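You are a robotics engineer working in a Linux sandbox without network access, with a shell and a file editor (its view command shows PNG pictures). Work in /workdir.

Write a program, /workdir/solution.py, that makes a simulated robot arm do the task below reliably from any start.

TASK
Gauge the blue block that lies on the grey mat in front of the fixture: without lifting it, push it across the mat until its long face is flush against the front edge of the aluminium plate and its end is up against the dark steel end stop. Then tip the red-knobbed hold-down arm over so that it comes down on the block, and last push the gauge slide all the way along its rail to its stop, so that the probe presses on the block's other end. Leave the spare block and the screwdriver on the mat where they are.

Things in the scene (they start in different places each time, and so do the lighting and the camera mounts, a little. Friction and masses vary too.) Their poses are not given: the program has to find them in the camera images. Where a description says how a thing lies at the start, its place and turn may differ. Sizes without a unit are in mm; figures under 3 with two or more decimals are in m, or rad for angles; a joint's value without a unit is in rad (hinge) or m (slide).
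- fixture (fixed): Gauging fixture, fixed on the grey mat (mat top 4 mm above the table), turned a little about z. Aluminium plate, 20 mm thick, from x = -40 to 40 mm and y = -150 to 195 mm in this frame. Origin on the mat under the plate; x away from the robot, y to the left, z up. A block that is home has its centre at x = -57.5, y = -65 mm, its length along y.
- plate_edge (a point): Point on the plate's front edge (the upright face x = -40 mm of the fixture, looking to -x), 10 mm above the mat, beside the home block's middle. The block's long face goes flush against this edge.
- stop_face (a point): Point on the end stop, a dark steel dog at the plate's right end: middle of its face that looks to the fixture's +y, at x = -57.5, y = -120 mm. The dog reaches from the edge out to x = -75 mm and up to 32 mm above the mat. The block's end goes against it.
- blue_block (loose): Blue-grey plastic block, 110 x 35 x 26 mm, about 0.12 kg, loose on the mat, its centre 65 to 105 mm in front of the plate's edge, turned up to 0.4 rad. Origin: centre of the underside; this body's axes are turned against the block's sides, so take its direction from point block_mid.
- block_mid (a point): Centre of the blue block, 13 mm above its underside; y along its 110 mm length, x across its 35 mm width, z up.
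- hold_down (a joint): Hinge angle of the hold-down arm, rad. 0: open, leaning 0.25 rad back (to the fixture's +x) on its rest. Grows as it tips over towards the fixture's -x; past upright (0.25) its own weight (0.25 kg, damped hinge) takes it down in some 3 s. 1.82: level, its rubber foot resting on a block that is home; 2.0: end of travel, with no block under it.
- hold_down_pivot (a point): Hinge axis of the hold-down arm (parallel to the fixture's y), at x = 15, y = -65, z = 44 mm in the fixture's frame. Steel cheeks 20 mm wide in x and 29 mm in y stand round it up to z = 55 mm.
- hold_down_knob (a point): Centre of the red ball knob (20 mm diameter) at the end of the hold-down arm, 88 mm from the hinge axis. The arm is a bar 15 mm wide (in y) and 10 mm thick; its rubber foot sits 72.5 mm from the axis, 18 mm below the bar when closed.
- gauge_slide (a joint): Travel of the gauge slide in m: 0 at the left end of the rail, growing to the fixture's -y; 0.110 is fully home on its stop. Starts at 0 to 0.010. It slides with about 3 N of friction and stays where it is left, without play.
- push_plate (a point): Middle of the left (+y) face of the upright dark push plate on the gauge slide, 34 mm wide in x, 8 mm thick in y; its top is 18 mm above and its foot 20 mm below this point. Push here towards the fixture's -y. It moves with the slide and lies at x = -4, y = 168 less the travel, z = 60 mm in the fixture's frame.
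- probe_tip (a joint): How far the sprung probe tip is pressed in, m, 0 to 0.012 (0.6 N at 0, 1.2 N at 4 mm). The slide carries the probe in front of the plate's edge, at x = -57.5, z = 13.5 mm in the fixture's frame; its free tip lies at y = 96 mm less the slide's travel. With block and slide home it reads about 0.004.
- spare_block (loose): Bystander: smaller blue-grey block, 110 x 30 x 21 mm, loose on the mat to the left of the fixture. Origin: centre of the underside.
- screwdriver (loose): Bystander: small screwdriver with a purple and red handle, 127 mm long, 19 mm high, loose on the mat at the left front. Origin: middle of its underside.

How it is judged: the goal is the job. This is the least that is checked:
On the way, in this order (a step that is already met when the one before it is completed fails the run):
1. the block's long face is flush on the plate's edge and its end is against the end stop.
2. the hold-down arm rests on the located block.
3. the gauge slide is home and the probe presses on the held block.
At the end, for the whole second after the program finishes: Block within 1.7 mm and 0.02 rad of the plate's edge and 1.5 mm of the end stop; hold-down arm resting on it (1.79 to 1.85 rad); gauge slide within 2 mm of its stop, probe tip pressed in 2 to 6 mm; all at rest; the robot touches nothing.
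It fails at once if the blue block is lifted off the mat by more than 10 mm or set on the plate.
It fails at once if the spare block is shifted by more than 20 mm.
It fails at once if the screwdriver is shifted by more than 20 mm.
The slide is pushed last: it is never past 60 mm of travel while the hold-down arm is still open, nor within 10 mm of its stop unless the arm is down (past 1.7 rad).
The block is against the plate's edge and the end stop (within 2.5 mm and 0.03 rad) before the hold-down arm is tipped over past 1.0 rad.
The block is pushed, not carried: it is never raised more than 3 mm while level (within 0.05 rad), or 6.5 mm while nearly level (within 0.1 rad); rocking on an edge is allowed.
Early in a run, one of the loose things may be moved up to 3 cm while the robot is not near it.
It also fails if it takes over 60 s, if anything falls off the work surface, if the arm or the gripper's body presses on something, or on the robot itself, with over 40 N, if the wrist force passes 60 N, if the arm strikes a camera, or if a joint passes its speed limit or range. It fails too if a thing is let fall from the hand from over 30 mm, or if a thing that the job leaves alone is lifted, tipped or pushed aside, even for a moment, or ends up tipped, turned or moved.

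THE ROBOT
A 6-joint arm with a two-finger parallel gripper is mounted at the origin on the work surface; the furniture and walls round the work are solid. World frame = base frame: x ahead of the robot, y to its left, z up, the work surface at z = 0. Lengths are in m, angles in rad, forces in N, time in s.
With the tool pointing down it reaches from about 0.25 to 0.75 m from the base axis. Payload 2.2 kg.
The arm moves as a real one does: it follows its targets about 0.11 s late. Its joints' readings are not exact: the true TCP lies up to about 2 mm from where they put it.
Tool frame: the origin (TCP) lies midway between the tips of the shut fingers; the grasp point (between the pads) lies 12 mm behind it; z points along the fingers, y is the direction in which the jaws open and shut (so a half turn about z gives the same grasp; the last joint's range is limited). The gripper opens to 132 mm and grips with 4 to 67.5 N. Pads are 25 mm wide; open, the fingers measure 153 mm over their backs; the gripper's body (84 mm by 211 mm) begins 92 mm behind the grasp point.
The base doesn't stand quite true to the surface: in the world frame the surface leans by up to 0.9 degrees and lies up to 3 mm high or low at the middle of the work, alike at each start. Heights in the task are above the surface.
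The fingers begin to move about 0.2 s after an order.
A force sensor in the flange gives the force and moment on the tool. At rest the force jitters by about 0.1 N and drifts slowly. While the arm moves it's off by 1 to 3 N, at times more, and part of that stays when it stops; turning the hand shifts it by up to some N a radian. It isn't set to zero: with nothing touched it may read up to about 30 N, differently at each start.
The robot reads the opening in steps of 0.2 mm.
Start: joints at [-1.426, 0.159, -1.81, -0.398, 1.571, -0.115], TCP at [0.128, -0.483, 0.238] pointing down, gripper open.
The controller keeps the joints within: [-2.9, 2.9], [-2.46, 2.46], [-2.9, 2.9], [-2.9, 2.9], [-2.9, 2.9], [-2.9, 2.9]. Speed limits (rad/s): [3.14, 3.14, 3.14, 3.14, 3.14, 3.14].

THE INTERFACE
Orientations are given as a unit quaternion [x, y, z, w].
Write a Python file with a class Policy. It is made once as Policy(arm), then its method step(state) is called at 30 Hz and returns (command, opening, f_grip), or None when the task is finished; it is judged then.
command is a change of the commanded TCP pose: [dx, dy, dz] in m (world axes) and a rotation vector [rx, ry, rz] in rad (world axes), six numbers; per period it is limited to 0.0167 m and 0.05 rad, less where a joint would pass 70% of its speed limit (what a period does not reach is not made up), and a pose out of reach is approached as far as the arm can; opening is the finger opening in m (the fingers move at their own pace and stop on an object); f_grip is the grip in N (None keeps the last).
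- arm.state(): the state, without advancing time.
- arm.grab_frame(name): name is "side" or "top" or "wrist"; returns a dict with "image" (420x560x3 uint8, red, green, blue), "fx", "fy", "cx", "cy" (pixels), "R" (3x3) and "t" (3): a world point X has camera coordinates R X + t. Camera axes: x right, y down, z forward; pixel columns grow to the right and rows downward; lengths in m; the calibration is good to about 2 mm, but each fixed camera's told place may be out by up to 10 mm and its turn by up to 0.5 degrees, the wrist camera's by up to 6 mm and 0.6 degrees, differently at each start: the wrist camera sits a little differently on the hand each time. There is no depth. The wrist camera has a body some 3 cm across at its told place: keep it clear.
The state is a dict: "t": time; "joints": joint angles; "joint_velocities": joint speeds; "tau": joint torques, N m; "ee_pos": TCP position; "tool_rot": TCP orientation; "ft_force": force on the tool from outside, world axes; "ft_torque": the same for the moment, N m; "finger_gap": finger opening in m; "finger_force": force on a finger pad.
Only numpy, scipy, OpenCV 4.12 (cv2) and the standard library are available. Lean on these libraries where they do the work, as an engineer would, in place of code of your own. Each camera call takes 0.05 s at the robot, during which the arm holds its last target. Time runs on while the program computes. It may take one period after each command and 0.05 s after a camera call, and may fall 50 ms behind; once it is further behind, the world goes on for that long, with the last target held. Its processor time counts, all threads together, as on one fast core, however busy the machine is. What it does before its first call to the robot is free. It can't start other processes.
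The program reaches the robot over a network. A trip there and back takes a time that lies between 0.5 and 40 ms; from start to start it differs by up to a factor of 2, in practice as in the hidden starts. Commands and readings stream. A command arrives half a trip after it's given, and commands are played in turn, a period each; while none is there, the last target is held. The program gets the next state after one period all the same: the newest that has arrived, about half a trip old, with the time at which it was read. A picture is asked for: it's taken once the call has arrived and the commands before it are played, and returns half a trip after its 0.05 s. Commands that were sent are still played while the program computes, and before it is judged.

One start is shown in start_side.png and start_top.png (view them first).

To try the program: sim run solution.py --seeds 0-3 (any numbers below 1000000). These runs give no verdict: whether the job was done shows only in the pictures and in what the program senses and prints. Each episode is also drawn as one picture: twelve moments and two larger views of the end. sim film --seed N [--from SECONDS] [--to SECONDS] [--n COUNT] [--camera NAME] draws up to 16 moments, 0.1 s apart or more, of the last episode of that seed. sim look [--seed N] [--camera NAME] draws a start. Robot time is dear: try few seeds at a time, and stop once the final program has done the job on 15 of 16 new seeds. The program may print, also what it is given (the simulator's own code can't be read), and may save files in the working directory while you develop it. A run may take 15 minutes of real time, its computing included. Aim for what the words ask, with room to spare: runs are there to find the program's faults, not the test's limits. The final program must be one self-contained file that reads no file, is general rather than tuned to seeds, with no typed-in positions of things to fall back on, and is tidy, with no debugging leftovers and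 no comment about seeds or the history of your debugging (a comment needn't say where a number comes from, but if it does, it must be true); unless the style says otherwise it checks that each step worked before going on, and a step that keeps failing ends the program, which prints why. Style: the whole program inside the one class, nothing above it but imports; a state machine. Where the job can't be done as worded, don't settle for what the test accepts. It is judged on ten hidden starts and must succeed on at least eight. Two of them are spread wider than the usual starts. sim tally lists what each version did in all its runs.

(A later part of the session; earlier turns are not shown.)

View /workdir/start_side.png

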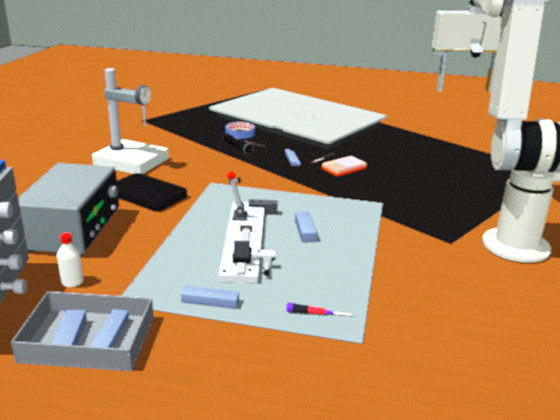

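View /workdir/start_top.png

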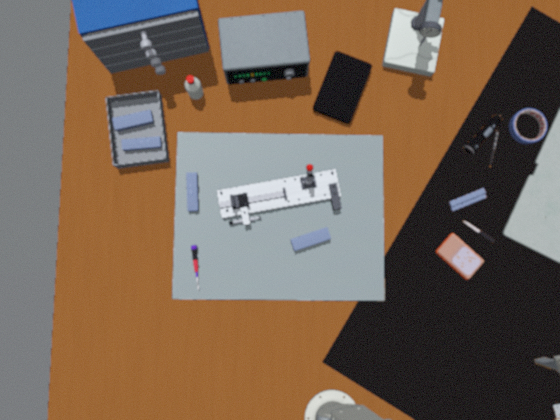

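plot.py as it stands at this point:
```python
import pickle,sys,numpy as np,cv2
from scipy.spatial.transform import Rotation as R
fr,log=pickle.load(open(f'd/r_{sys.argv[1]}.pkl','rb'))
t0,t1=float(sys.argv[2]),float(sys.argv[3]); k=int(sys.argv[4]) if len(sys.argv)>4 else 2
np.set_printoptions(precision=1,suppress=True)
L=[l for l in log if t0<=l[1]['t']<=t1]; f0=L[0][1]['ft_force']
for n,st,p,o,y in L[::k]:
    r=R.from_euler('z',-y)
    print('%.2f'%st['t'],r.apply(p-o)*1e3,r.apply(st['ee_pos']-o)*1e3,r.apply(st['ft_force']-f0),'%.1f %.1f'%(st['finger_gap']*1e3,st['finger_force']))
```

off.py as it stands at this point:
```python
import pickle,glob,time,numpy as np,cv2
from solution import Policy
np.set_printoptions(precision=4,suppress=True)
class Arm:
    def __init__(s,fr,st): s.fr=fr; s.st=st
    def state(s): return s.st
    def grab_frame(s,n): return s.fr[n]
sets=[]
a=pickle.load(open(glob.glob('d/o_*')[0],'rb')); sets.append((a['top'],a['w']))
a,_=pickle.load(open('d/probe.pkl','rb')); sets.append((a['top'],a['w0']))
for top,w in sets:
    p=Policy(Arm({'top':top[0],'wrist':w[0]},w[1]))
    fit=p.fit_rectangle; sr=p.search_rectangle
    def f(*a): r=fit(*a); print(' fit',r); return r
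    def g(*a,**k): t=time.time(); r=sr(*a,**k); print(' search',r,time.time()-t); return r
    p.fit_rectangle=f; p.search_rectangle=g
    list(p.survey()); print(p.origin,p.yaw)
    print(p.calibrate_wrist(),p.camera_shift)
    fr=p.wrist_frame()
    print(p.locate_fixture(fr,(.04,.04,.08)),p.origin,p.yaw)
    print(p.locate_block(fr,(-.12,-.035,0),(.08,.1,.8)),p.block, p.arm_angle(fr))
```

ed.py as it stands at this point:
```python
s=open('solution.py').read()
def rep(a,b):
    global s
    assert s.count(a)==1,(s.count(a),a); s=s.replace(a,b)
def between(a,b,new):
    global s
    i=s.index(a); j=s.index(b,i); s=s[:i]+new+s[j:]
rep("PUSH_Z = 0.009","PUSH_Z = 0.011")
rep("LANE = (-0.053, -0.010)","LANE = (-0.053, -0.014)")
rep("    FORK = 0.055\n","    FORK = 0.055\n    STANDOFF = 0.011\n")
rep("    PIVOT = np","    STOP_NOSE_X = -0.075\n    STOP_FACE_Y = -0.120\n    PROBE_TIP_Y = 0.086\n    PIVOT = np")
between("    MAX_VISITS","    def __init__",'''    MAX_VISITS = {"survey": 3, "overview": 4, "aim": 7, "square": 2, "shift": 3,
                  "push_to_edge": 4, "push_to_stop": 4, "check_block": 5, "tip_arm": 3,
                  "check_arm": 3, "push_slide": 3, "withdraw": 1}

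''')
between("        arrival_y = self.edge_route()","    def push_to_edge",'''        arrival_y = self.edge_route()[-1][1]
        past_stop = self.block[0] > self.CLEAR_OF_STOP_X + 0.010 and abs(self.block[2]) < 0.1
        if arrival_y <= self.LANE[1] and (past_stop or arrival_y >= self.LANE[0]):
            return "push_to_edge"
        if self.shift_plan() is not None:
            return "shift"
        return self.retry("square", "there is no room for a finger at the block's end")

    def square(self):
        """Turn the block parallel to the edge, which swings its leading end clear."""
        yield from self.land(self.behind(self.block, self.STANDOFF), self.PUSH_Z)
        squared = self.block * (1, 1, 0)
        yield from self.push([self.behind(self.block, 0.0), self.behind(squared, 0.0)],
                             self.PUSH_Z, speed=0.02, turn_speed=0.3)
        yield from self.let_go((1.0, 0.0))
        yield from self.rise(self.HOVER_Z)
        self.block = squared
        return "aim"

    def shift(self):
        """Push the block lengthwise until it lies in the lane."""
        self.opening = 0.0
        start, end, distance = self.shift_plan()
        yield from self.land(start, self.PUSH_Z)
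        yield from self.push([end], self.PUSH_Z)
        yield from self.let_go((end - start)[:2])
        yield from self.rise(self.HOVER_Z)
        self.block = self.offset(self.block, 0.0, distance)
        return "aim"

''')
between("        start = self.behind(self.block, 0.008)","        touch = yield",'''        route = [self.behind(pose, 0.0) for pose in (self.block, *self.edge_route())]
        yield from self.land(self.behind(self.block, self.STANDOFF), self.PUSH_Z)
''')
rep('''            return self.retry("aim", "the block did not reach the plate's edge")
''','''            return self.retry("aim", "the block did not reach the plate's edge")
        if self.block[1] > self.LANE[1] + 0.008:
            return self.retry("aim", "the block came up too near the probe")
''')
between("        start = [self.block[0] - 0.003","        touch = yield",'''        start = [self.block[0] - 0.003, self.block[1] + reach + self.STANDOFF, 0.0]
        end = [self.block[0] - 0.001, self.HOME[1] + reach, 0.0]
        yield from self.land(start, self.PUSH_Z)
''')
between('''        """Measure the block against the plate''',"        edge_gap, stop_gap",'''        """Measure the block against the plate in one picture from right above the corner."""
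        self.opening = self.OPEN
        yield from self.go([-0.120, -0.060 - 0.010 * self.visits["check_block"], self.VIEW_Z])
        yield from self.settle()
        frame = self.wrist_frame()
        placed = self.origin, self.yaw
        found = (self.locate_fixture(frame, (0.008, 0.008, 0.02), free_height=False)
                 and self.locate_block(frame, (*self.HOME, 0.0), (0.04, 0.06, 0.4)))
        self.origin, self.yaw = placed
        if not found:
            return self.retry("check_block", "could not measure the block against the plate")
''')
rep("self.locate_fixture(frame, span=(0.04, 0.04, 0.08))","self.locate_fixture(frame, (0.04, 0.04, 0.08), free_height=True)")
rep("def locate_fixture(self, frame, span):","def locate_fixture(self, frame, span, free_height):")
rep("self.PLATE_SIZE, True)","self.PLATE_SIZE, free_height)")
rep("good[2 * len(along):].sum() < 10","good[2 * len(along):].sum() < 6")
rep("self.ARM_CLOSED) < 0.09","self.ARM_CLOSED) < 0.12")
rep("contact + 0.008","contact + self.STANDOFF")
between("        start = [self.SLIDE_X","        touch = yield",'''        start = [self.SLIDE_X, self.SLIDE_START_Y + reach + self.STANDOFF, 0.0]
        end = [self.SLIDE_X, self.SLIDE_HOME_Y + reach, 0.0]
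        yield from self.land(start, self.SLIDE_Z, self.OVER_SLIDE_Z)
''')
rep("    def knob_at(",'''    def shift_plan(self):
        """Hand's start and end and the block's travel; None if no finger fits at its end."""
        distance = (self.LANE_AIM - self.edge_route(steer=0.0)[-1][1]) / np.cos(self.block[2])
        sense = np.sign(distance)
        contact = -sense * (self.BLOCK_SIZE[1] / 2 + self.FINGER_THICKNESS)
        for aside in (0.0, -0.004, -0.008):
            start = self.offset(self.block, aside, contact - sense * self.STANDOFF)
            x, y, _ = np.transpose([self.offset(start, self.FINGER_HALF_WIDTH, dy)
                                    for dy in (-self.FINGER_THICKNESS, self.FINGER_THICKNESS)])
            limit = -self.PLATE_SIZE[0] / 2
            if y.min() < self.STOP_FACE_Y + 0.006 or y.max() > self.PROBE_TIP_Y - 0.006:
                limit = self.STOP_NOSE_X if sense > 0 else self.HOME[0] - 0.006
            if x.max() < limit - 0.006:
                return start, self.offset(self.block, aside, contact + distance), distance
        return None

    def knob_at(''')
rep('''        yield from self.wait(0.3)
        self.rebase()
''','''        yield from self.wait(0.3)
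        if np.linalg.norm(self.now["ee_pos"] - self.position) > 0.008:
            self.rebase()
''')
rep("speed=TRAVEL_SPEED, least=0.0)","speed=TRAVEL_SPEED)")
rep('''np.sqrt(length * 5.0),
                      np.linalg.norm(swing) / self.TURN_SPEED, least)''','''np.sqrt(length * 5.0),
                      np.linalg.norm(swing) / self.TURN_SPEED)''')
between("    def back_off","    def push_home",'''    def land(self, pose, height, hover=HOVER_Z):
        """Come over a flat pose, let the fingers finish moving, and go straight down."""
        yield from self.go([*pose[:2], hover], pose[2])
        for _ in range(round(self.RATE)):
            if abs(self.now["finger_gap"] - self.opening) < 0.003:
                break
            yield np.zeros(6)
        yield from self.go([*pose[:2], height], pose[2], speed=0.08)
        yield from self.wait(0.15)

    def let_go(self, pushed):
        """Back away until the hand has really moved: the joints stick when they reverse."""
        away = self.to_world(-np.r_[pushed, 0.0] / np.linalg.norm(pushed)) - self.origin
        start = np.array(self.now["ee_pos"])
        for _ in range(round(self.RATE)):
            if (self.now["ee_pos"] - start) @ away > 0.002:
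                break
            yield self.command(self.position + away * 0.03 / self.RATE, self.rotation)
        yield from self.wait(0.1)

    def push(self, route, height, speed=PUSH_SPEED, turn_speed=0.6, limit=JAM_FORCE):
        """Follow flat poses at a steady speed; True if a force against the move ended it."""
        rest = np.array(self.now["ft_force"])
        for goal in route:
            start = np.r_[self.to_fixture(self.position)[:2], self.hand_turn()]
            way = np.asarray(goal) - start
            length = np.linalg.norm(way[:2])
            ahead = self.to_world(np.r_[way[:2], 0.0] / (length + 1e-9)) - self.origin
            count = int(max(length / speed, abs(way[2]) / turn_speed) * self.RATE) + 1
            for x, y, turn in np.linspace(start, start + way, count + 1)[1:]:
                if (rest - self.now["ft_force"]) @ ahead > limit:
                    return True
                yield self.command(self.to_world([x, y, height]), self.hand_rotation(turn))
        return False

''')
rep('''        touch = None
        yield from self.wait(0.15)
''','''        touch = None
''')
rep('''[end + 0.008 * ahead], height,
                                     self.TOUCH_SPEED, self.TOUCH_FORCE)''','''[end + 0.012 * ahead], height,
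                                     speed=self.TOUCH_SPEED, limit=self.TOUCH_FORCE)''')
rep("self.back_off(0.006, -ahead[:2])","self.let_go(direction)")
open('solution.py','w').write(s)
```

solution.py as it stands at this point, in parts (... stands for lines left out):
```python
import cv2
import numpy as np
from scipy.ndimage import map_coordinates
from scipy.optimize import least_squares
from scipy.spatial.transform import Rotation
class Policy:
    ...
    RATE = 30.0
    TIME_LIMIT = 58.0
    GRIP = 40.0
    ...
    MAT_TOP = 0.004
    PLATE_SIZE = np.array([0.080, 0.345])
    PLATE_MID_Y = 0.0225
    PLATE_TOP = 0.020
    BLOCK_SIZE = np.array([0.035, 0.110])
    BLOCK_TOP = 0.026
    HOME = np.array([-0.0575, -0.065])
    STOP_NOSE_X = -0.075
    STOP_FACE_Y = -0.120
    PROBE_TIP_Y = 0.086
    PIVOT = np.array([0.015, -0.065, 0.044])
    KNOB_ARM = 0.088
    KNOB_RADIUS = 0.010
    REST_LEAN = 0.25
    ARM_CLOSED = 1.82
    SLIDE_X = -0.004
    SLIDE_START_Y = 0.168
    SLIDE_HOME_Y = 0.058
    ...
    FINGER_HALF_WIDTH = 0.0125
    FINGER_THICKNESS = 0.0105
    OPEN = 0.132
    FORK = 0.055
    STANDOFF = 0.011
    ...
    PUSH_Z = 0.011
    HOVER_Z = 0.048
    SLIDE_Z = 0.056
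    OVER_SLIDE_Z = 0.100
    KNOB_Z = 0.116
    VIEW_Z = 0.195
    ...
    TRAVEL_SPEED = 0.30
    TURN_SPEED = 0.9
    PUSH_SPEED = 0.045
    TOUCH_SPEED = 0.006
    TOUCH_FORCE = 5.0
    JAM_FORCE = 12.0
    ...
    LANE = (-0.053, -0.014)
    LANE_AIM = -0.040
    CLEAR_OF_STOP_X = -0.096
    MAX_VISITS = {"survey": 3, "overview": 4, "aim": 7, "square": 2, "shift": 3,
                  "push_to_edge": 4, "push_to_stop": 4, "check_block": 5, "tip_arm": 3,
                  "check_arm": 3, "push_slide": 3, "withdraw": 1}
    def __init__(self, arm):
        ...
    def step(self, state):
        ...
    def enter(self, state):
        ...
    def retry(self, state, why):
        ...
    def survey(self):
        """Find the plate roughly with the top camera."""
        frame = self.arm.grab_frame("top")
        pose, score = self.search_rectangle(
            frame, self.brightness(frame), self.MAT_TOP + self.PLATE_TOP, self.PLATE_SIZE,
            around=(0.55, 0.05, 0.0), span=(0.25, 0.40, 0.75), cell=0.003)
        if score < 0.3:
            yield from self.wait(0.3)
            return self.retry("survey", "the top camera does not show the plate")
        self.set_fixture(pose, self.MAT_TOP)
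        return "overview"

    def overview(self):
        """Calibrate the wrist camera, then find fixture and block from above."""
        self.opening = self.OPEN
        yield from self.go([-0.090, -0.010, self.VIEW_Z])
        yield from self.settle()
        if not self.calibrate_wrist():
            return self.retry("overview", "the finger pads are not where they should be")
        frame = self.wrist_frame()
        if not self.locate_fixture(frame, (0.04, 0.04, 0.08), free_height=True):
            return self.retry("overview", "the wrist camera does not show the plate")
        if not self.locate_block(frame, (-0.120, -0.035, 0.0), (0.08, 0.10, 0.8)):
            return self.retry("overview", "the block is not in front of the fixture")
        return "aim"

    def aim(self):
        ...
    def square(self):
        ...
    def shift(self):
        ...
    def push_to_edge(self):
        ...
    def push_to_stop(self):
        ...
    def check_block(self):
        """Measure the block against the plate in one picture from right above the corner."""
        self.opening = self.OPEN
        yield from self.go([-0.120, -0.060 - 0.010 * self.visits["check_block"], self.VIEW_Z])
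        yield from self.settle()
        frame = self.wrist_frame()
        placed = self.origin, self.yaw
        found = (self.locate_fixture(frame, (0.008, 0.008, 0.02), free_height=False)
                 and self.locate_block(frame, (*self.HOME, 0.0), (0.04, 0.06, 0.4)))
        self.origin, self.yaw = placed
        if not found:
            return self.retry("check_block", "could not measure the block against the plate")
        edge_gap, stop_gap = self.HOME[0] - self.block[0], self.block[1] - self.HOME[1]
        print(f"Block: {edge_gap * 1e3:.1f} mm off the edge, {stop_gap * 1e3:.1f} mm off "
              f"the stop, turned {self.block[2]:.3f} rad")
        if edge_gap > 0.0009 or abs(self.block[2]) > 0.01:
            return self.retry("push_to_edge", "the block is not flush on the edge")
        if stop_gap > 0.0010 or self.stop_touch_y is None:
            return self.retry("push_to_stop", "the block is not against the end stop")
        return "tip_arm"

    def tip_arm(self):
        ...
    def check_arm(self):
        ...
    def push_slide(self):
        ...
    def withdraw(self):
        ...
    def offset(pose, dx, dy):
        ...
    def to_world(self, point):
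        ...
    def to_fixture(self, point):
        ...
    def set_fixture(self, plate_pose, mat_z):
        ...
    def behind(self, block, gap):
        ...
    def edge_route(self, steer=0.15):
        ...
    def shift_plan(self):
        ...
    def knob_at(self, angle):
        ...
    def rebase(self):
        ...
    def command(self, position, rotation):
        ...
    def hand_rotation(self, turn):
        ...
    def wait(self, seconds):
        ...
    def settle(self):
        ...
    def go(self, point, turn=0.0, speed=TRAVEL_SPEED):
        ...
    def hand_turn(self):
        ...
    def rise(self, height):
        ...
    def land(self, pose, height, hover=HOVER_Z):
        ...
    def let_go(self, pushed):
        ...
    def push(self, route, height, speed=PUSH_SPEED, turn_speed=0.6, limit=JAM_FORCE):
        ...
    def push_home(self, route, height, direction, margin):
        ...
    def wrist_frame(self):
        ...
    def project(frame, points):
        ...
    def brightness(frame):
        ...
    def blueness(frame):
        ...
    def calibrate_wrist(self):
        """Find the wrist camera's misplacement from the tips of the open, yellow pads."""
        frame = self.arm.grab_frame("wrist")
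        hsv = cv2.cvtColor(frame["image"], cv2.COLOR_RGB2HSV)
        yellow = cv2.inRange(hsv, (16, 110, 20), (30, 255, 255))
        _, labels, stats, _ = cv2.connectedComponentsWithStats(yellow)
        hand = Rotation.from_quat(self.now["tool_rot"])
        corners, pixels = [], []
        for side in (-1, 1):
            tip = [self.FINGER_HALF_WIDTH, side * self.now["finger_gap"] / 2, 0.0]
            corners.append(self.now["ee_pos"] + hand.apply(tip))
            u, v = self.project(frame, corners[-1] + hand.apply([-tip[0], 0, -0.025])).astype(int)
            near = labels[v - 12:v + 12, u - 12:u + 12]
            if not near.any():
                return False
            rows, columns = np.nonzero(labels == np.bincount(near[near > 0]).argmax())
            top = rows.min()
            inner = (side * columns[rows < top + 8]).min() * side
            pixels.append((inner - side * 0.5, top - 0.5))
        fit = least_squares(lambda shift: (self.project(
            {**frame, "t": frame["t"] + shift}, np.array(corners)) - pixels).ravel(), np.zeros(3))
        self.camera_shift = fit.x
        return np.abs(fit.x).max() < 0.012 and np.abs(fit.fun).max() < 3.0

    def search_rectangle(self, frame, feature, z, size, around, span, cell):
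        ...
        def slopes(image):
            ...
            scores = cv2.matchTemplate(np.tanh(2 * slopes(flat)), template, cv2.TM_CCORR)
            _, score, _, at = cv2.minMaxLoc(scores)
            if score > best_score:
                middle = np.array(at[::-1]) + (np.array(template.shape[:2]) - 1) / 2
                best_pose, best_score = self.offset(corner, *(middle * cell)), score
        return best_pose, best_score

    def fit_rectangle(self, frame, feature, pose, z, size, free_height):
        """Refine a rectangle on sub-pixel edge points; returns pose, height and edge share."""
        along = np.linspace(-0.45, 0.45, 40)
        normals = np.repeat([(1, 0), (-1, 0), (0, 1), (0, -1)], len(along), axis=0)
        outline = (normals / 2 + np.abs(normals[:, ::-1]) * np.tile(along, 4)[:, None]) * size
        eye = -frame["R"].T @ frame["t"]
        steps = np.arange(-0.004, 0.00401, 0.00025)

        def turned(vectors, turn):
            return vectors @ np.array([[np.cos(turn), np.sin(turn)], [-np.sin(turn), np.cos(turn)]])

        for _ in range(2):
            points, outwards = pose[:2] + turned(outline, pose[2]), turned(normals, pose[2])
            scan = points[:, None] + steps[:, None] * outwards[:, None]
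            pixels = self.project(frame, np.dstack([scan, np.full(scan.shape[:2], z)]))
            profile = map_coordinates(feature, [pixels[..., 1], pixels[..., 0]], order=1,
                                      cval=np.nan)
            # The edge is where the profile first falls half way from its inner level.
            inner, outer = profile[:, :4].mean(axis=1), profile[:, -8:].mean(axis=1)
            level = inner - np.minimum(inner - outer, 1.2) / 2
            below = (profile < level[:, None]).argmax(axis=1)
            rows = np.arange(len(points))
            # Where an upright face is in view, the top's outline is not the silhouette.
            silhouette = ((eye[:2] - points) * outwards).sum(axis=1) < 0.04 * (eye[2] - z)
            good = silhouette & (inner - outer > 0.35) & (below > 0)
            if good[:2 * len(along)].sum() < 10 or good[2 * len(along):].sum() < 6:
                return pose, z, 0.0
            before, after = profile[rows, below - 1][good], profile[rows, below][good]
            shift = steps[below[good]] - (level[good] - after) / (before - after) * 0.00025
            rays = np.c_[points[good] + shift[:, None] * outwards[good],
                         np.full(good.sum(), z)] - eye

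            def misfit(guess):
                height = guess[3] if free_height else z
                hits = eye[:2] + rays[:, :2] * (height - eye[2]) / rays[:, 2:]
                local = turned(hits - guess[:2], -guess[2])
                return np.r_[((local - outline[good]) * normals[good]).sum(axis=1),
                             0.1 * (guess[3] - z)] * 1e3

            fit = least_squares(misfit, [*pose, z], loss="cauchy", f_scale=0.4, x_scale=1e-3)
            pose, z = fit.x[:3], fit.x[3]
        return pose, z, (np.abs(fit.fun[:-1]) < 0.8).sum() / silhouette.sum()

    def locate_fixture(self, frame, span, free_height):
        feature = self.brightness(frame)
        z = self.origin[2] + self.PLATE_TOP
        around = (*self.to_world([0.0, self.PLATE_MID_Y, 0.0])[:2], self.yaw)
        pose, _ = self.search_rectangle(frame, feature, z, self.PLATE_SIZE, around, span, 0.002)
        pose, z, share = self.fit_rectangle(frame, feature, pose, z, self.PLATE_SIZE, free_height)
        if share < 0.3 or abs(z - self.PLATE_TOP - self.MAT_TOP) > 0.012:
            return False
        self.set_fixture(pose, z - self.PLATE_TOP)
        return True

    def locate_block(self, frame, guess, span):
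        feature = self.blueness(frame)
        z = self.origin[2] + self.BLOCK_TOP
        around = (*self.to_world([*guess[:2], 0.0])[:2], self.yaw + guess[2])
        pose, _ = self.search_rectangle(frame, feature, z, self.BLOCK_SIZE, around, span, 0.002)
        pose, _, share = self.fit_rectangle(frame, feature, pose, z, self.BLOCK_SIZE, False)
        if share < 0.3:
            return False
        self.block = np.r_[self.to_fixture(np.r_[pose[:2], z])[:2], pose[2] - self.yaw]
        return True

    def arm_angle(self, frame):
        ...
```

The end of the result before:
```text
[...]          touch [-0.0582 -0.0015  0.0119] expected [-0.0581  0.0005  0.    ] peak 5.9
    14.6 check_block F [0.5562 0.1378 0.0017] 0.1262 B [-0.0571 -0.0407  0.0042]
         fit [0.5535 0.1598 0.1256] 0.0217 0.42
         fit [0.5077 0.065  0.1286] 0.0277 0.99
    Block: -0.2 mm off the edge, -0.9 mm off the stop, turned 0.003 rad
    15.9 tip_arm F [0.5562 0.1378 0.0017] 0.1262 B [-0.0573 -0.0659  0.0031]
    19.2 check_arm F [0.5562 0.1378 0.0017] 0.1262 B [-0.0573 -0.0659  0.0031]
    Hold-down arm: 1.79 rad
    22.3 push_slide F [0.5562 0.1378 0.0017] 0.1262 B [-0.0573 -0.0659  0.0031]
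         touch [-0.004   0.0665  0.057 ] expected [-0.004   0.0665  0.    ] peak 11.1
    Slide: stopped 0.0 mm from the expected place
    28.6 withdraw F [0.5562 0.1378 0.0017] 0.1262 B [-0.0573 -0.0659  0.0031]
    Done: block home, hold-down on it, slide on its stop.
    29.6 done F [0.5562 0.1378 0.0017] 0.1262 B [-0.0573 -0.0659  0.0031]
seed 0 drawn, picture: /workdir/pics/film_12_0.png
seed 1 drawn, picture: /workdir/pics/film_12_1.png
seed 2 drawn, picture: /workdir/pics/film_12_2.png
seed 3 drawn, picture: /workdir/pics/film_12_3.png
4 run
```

```bash
cd /workdir; python -c "
import pickle,cv2,numpy as np
from solution import Policy
o=[];z=[]
for t in ['7932','651']:
  fr,log=pickle.load(open(f'd/r_{t}.pkl','rb'))
  for s,n,f,*_ in [fr[2],fr[3] if t=='651' else fr[5]]:
    b=Policy.blueness(f); o.append(np.hstack([f['image'][...,::-1],cv2.cvtColor(np.clip(b*110+60,0,255).astype(np.uint8),8)]))
cv2.imwrite('m.png',np.vstack(o))
for t in ['8721','2530','651','7932']:
  fr,log=pickle.load(open(f'd/r_{t}.pkl','rb'))
  z+=[cv2.resize(f['image'][30:170,180:380,::-1],None,fx=4,fy=4,interpolation=cv2.INTER_CUBIC) for s,n,f,*_ in fr if s=='check_block']
  print(max(l[1]['joints'][2] for l in log))
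cv2.imwrite('m2.png',np.vstack([np.hstack(z[:2]),np.hstack(z[2:])]))
"; python plot.py 8721 12.6 14.1 3;python plot.py 8721 26.6 28.1 3
```

View /workdir/m.png

View /workdir/m2.png

View /workdir/pics/film_12_2.png

```text
-1.0697216601966753
-1.1494392010990537
-1.5045018371516223
-1.501253325107493
12.60 [-58.6  -1.2  11. ] [-58.4  -1.   11.9] [0. 0. 0.] 0.4 0.1
12.70 [-58.6  -1.8  11. ] [-58.4  -1.6  11.9] [-0.3 -0.1 -0.3] 0.4 0.1
12.80 [-58.6  -2.4  11. ] [-58.4  -2.2  11.9] [-0.5  0.3 -0. ] 0.4 0.1
12.90 [-58.6  -3.   11. ] [-58.5  -2.4  11.9] [-0.1  2.8 -0.4] 0.4 1.4
13.00 [-58.6  -3.6  11. ] [-58.5  -2.4  12. ] [ 0.2  4.5 -0.7] 0.4 2.5
13.10 [-58.6  -0.6  11. ] [-58.5  -2.4  12.1] [ 0.1  5.6 -0.9] 0.4 3.0
13.20 [-58.6   2.4  11. ] [-58.5  -2.4  12.1] [ 0.2  5.6 -0.3] 0.4 2.9
13.30 [-58.6   5.4  11. ] [-58.6  -2.3  12. ] [-0.  -0.2 -1.4] 0.4 0.4
13.40 [-58.6   8.4  11. ] [-58.6  -0.6  12.3] [-0.9 -1.1 -0.3] 0.4 0.0
13.50 [-58.6   9.4  11. ] [-57.7   3.7  13.7] [-0.9 -0.6 -0.3] 0.4 0.0
13.60 [-58.6   9.4  13.1] [-57.2   6.6  14.5] [-0.6 -1.1 -0.2] 0.4 0.0
13.70 [-58.6   9.4  22.9] [-58.7   7.6  13.9] [ 0.1 -1.1 -0.7] 0.4 0.0
13.80 [-58.6   9.4  36.1] [-61.    7.8  18.2] [-1.2 -1.9 -1.1] 0.4 0.0
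13.90 [-58.6   9.4  45.9] [-59.6   8.3  32.4] [-1.4 -1.5  0.1] 0.4 0.0
14.00 [-58.8   9.2  48.4] [-58.    8.7  44.9] [-0.5 -0.3  1.4] 0.4 0.0
14.10 [-61.4   5.7  54.8] [-58.    8.7  50. ] [-1.  -0.5 -0.2] 0.4 0.0
26.60 [-4.  66.1 56. ] [-3.9 66.4 56.9] [0. 0. 0.] 0.4 2.1
26.70 [-4.  65.5 56. ] [-3.9 65.8 56.9] [ 0.3  0.5 -0.2] 0.4 2.1
26.80 [-4.  64.9 56. ] [-3.9 65.5 57. ] [ 1.3  2.1 -1.4] 0.4 3.2
26.90 [-4.  64.3 56. ] [-3.9 65.5 57. ] [ 2.3  2.3 -2. ] 0.4 3.3
27.00 [-4.  64.9 56. ] [-3.9 65.5 57. ] [ 2.9  5.7 -2.9] 0.4 4.8
27.10 [-4.  67.9 56. ] [-3.9 65.5 57. ] [ 3.3  5.6 -3.1] 0.4 4.8
27.20 [-4.  70.9 56. ] [-3.9 65.5 57. ] [ 3.6  5.2 -3.3] 0.4 4.8
27.30 [-4.  73.9 56. ] [-3.8 65.5 57.1] [ 1.7 -0.4 -3.8] 0.4 1.8
27.40 [-4.  76.9 56. ] [-2.2 66.  58.9] [ 3.1 -4.7  0.3] 0.4 0.0
27.50 [-4.  78.9 56. ] [-0.8 69.9 61.2] [ 3.1 -3.7  1.2] 0.4 0.0
27.60 [-4.  78.9 56.5] [-1.6 74.  60.1] [ 2.8 -3.9  0.7] 0.4 0.0
27.70 [-4.  78.9 63.3] [-3.1 76.  58.8] [ 2.9 -4.4  0.3] 0.4 0.0
27.80 [-4.  78.9 75.7] [-5.3 76.7 59.2] [ 3.  -4.  -1.1] 0.4 0.0
27.90 [-4.  78.9 89. ] [-5.8 77.3 69.4] [ 3.4 -4.9 -1. ] 0.4 0.0
28.00 [-4.  78.9 98.1] [-4.1 78.  85.4] [ 3.2 -3.9  0.9] 0.4 0.0
28.10 [ -4.   78.9 100.5] [-3.3 78.4 96.9] [ 3.5 -4.1  1.5] 0.4 0.0
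```

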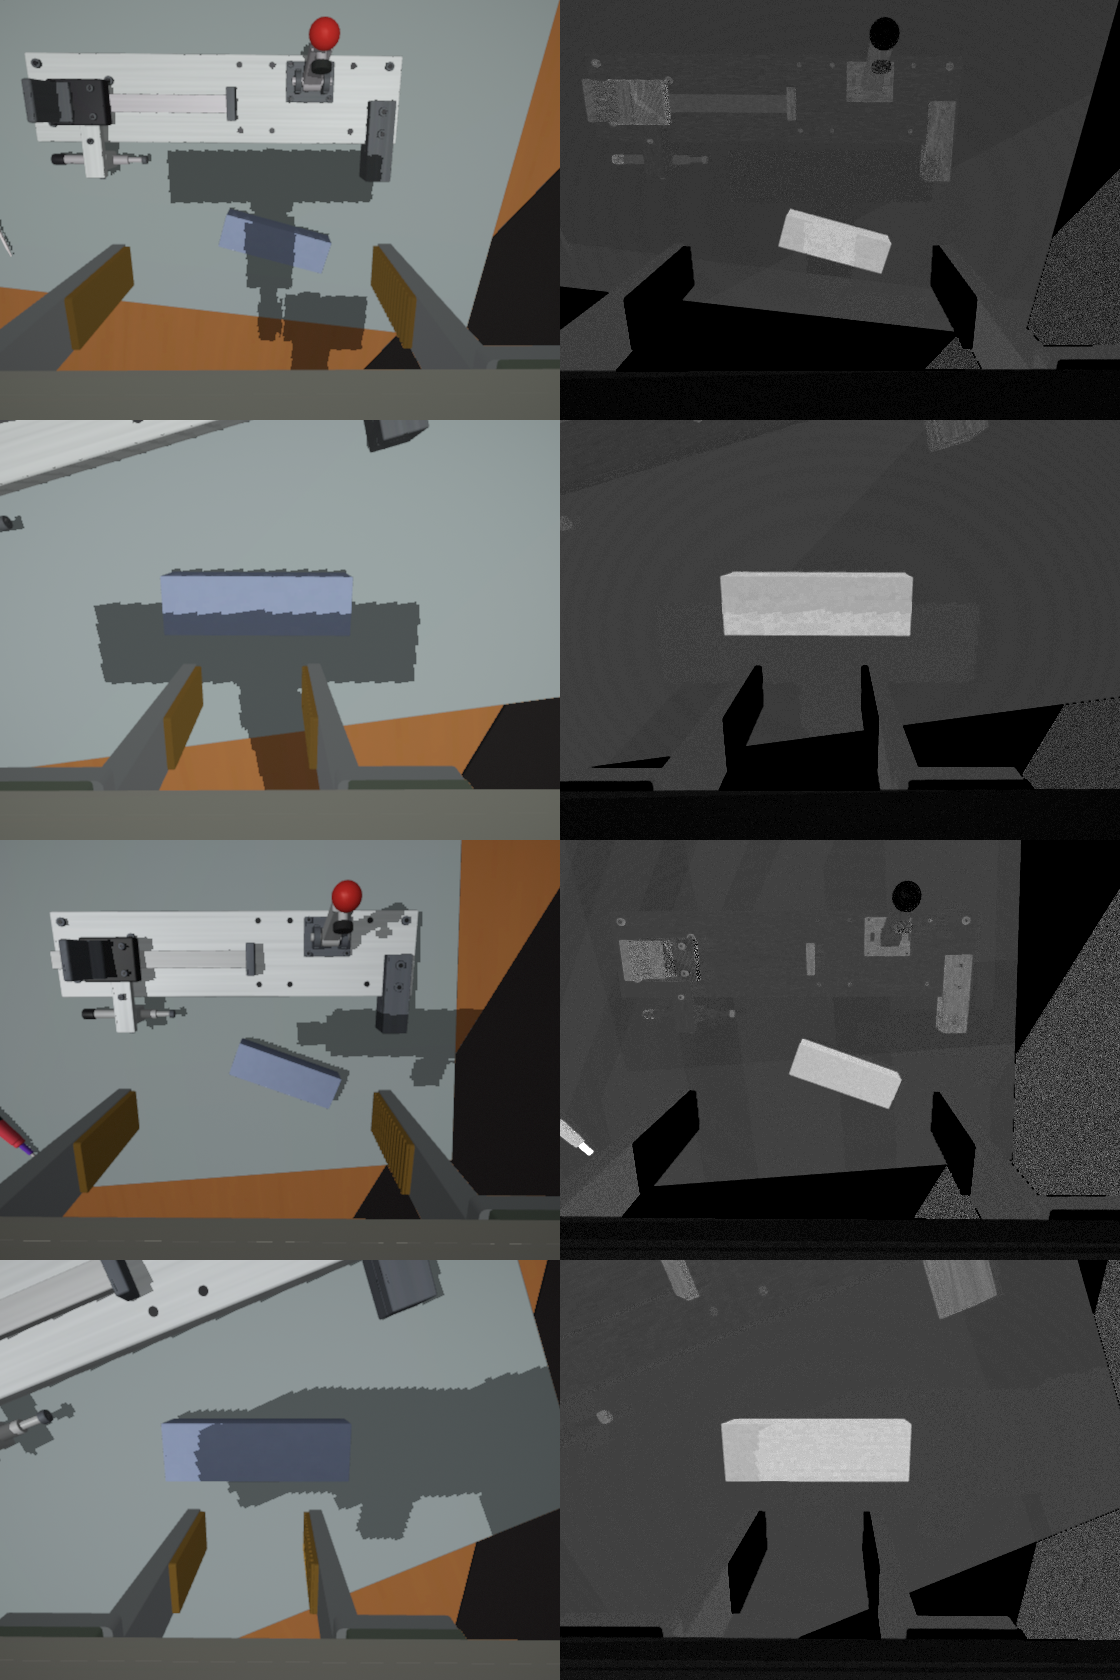

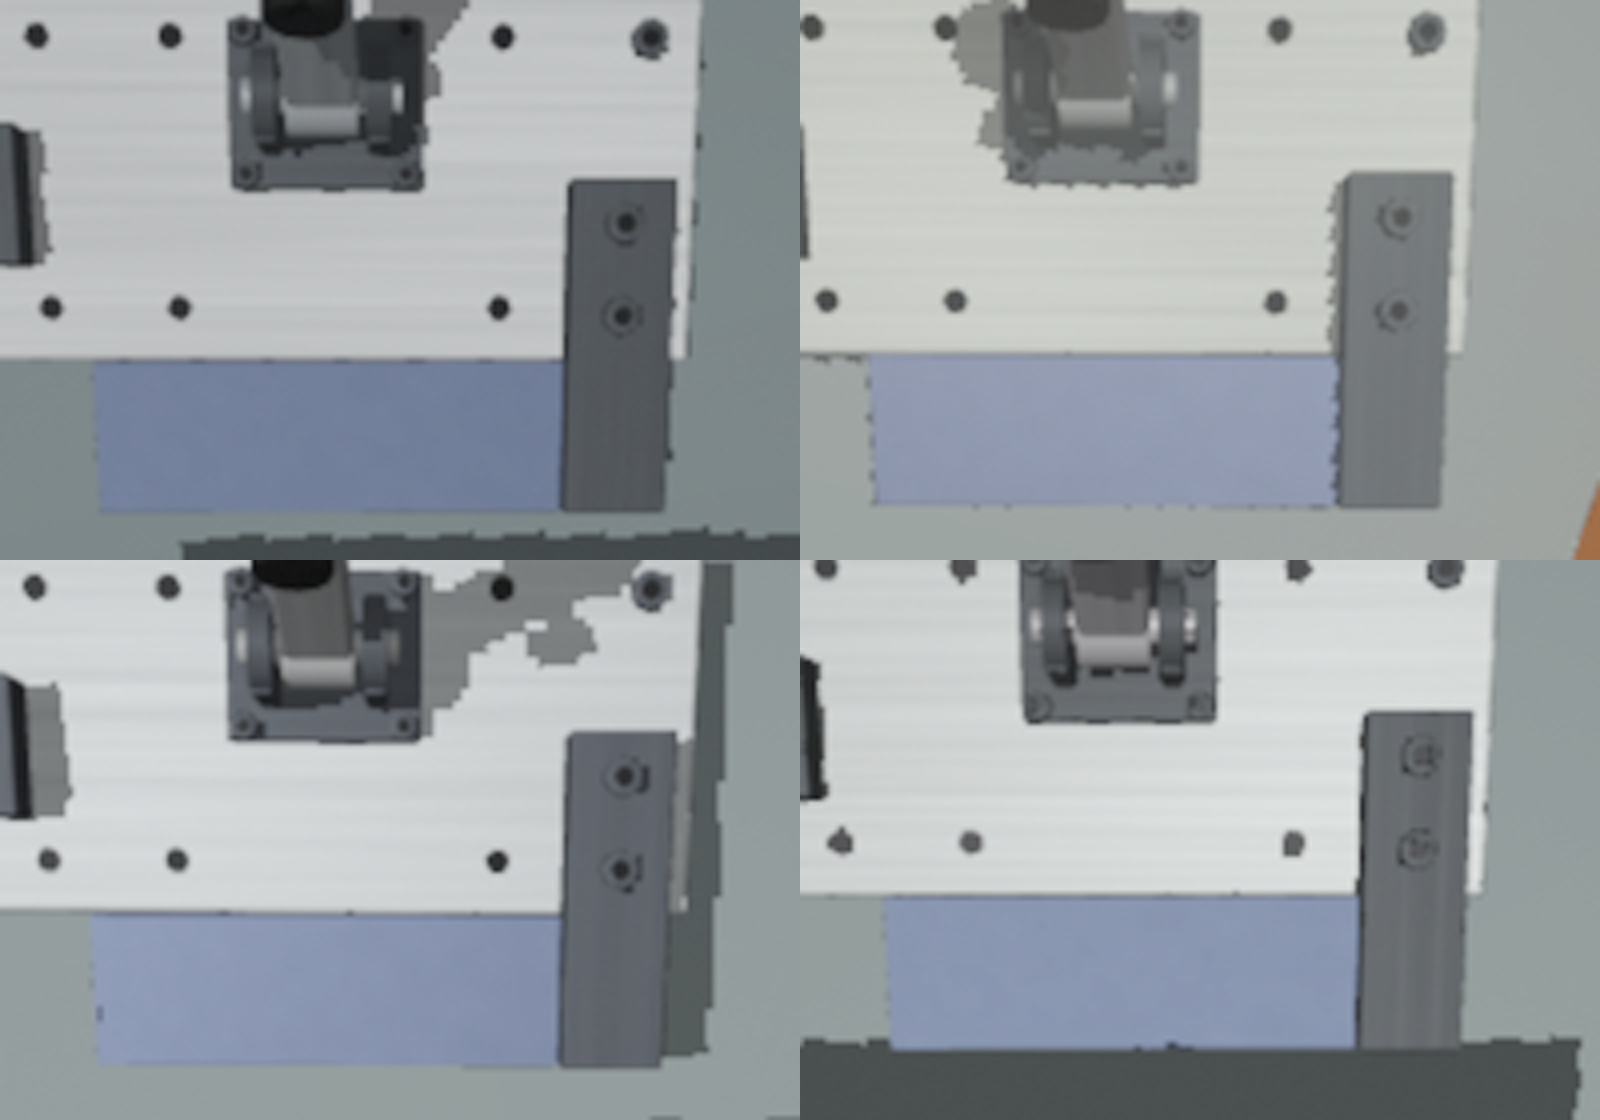

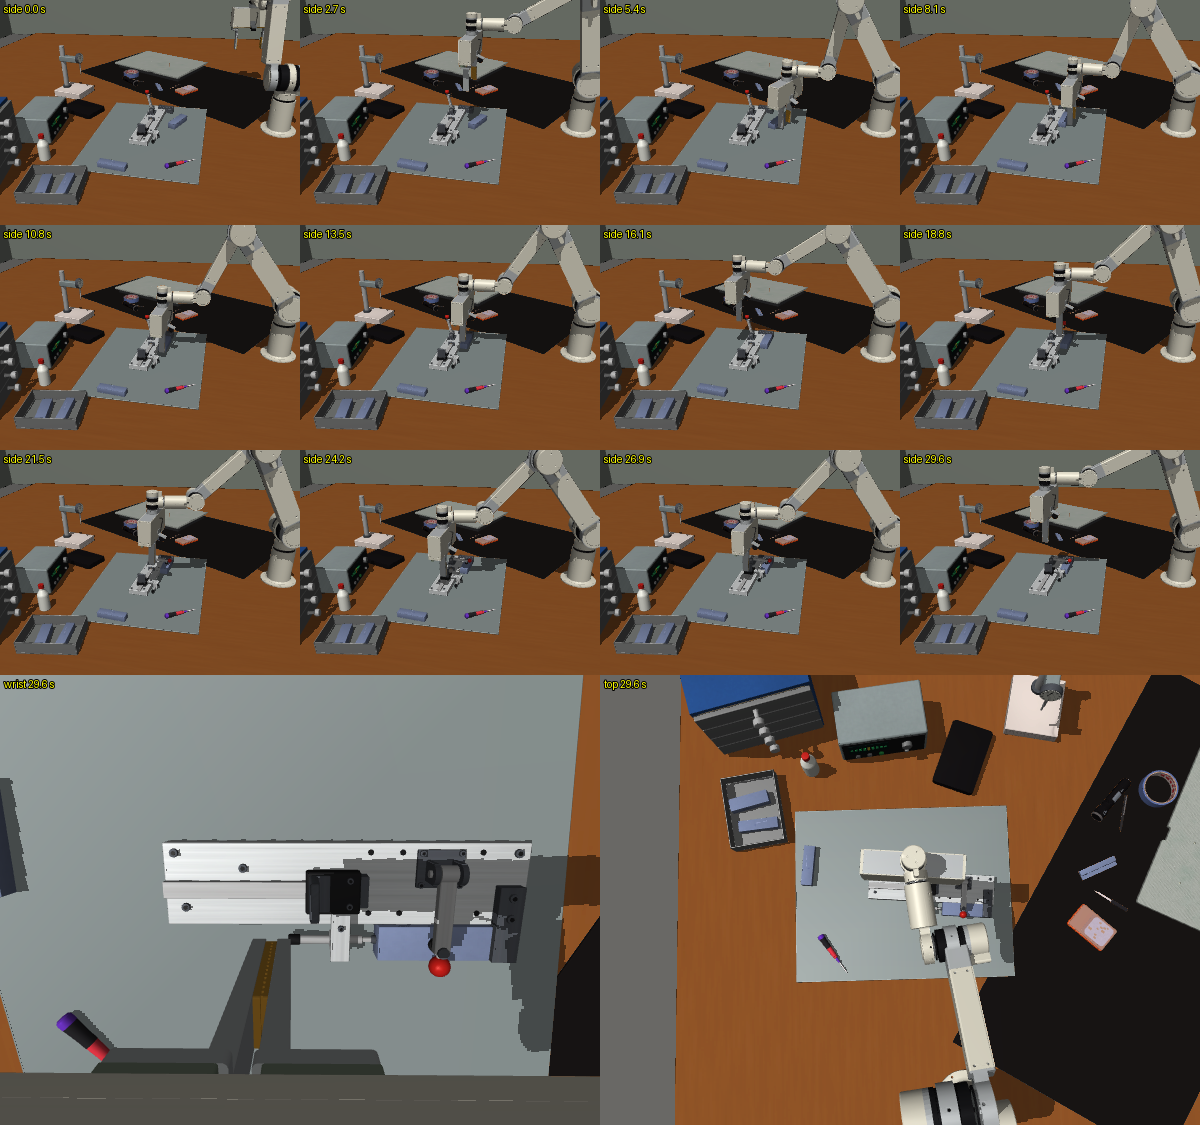

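```bash
cd /workdir; cat > ed2.py <<'E'
exec(open('ed.py').read().split('rep("PUSH_Z')[0])
rep("size, free_height):\n        \"\"\"Refine a rectangle on sub-pixel edge points; returns pose, height and edge share.\"\"\"",
'''size, reaches, free_height):
        """Refine a rectangle on sub-pixel edge points, sought within each reach in turn.

        Returns its world pose, its height and the share of its outline that agrees.
        """''')
rep("        steps = np.arange(-0.004, 0.00401, 0.00025)\n","        pitch = 0.00025\n")
rep("        for _ in range(2):\n","        for reach in reaches:\n            steps = np.arange(-reach, reach + pitch / 2, pitch)\n")
rep("* 0.00025\n","* pitch\n")
rep("outer > 0.35","outer > 0.25")
rep("self.PLATE_SIZE, free_height)","self.PLATE_SIZE,\n                                            (0.004, 0.004), free_height)")
rep("self.BLOCK_SIZE, False)","self.BLOCK_SIZE,\n                                            (0.014, 0.004, 0.004), free_height=False)")
rep("edge_gap > 0.0009","edge_gap > 0.0012")
rep("self.go([-0.090, -0.010, self.VIEW_Z])",'self.go([-0.100 + 0.010 * self.visits["overview"], 0.0, self.VIEW_Z])')
between("        hsv = cv2","        hand = Rot",'''        image = frame["image"].astype(np.float32) / 255
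        hue, saturation, _ = cv2.split(cv2.cvtColor(image, cv2.COLOR_RGB2HSV))
        coloured = (saturation > 0.35) & (hue > 15) & (hue < 70)
''')
between("            near = labels","            top = rows",'''            near = np.s_[v - 8:v + 8, u - 8:u + 8]
            if not coloured[near].any():
                return False
            pad_hue = np.median(hue[near][coloured[near]])
            _, labels = cv2.connectedComponents(np.uint8(coloured & (abs(hue - pad_hue) < 5)))
            pad = np.bincount(labels[near].ravel(), minlength=2)[1:].argmax() + 1
            rows, columns = np.nonzero(labels == pad)
            if len(rows) == 0:
                return False
''')
open('solution.py','w').write(s)
E
python ed2.py; cat > off.py <<'E'
import pickle,glob,time,numpy as np,cv2
from solution import Policy
from scipy.spatial.transform import Rotation as Rot
np.set_printoptions(precision=4,suppress=True)
class Arm:
    def state(s): return s.st
    def grab_frame(s,n): return s.f
for fn in sorted(glob.glob('d/r_*')):
    fr,log=pickle.load(open(fn,'rb')); a=Arm(); _,_,a.f,a.st,o,y,sh=fr[1]
    p=Policy(a); p.origin,p.yaw=o,y
    R=Rot.from_quat(a.st['tool_rot']).as_matrix(); c=-a.f['R'].T@a.f['t']
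    h=cv2.cvtColor(a.f['image'].astype(np.float32)/255,cv2.COLOR_RGB2HSV)
    hh=h[...,0][(h[...,1]>.35)&(h[...,0]>15)&(h[...,0]<70)]
    print(fn,R.T@(c-a.st['ee_pos']),np.histogram(hh,np.arange(20,52,2))[0])
    print('  ',p.calibrate_wrist(),p.camera_shift,fr[2][6]); a.f=fr[2][2]; f=p.wrist_frame()
    print('  ',p.locate_fixture(f,(.04,.04,.08),True),p.origin,p.locate_block(f,(-.12,-.035,0),(.08,.1,.8)),p.block)
E
python off.py
```

```text
d/r_2530.pkl [ 0.0831  0.0157 -0.1986] [  855   687 13800 12345    51    13   210  1696  3859    71     0     0
     0     0     0]
   True [-0.0043  0.0045 -0.0006] [-0.0043  0.0045 -0.0006]
   True [0.6285 0.0544 0.0007] True [-0.1337 -0.0339 -0.073 ]
d/r_651.pkl [ 0.0831  0.0157 -0.1986] [   25   206  1172 23681    86     9    32    90  1909  3563    47     1
     0     0     0]
   True [0.0011 0.0055 0.0011] [0.0011 0.0055 0.0011]
   True [0.5716 0.0494 0.0003] True [-0.1217 -0.0251 -0.3582]
d/r_7932.pkl [ 0.0831  0.0157 -0.1986] [    7    68   713 13582  8733    30    30    54   970  4940    44     1
     0     0     0]
   True [-0.0005  0.0021 -0.0032] [-0.0005  0.0023 -0.0032]
   True [0.5562 0.1378 0.0018] True [-0.1417 -0.0344 -0.2683]
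d/r_8721.pkl [ 0.0831  0.0157 -0.1986] [    8    56   243 16233   752     0     0     5   310  5229   358     0
     0     0     0]
   True [ 0.001   0.0052 -0.0015] [ 0.001   0.0055 -0.0015]
   True [0.6589 0.0752 0.0008] True [-0.1128 -0.0214  0.1899]
```

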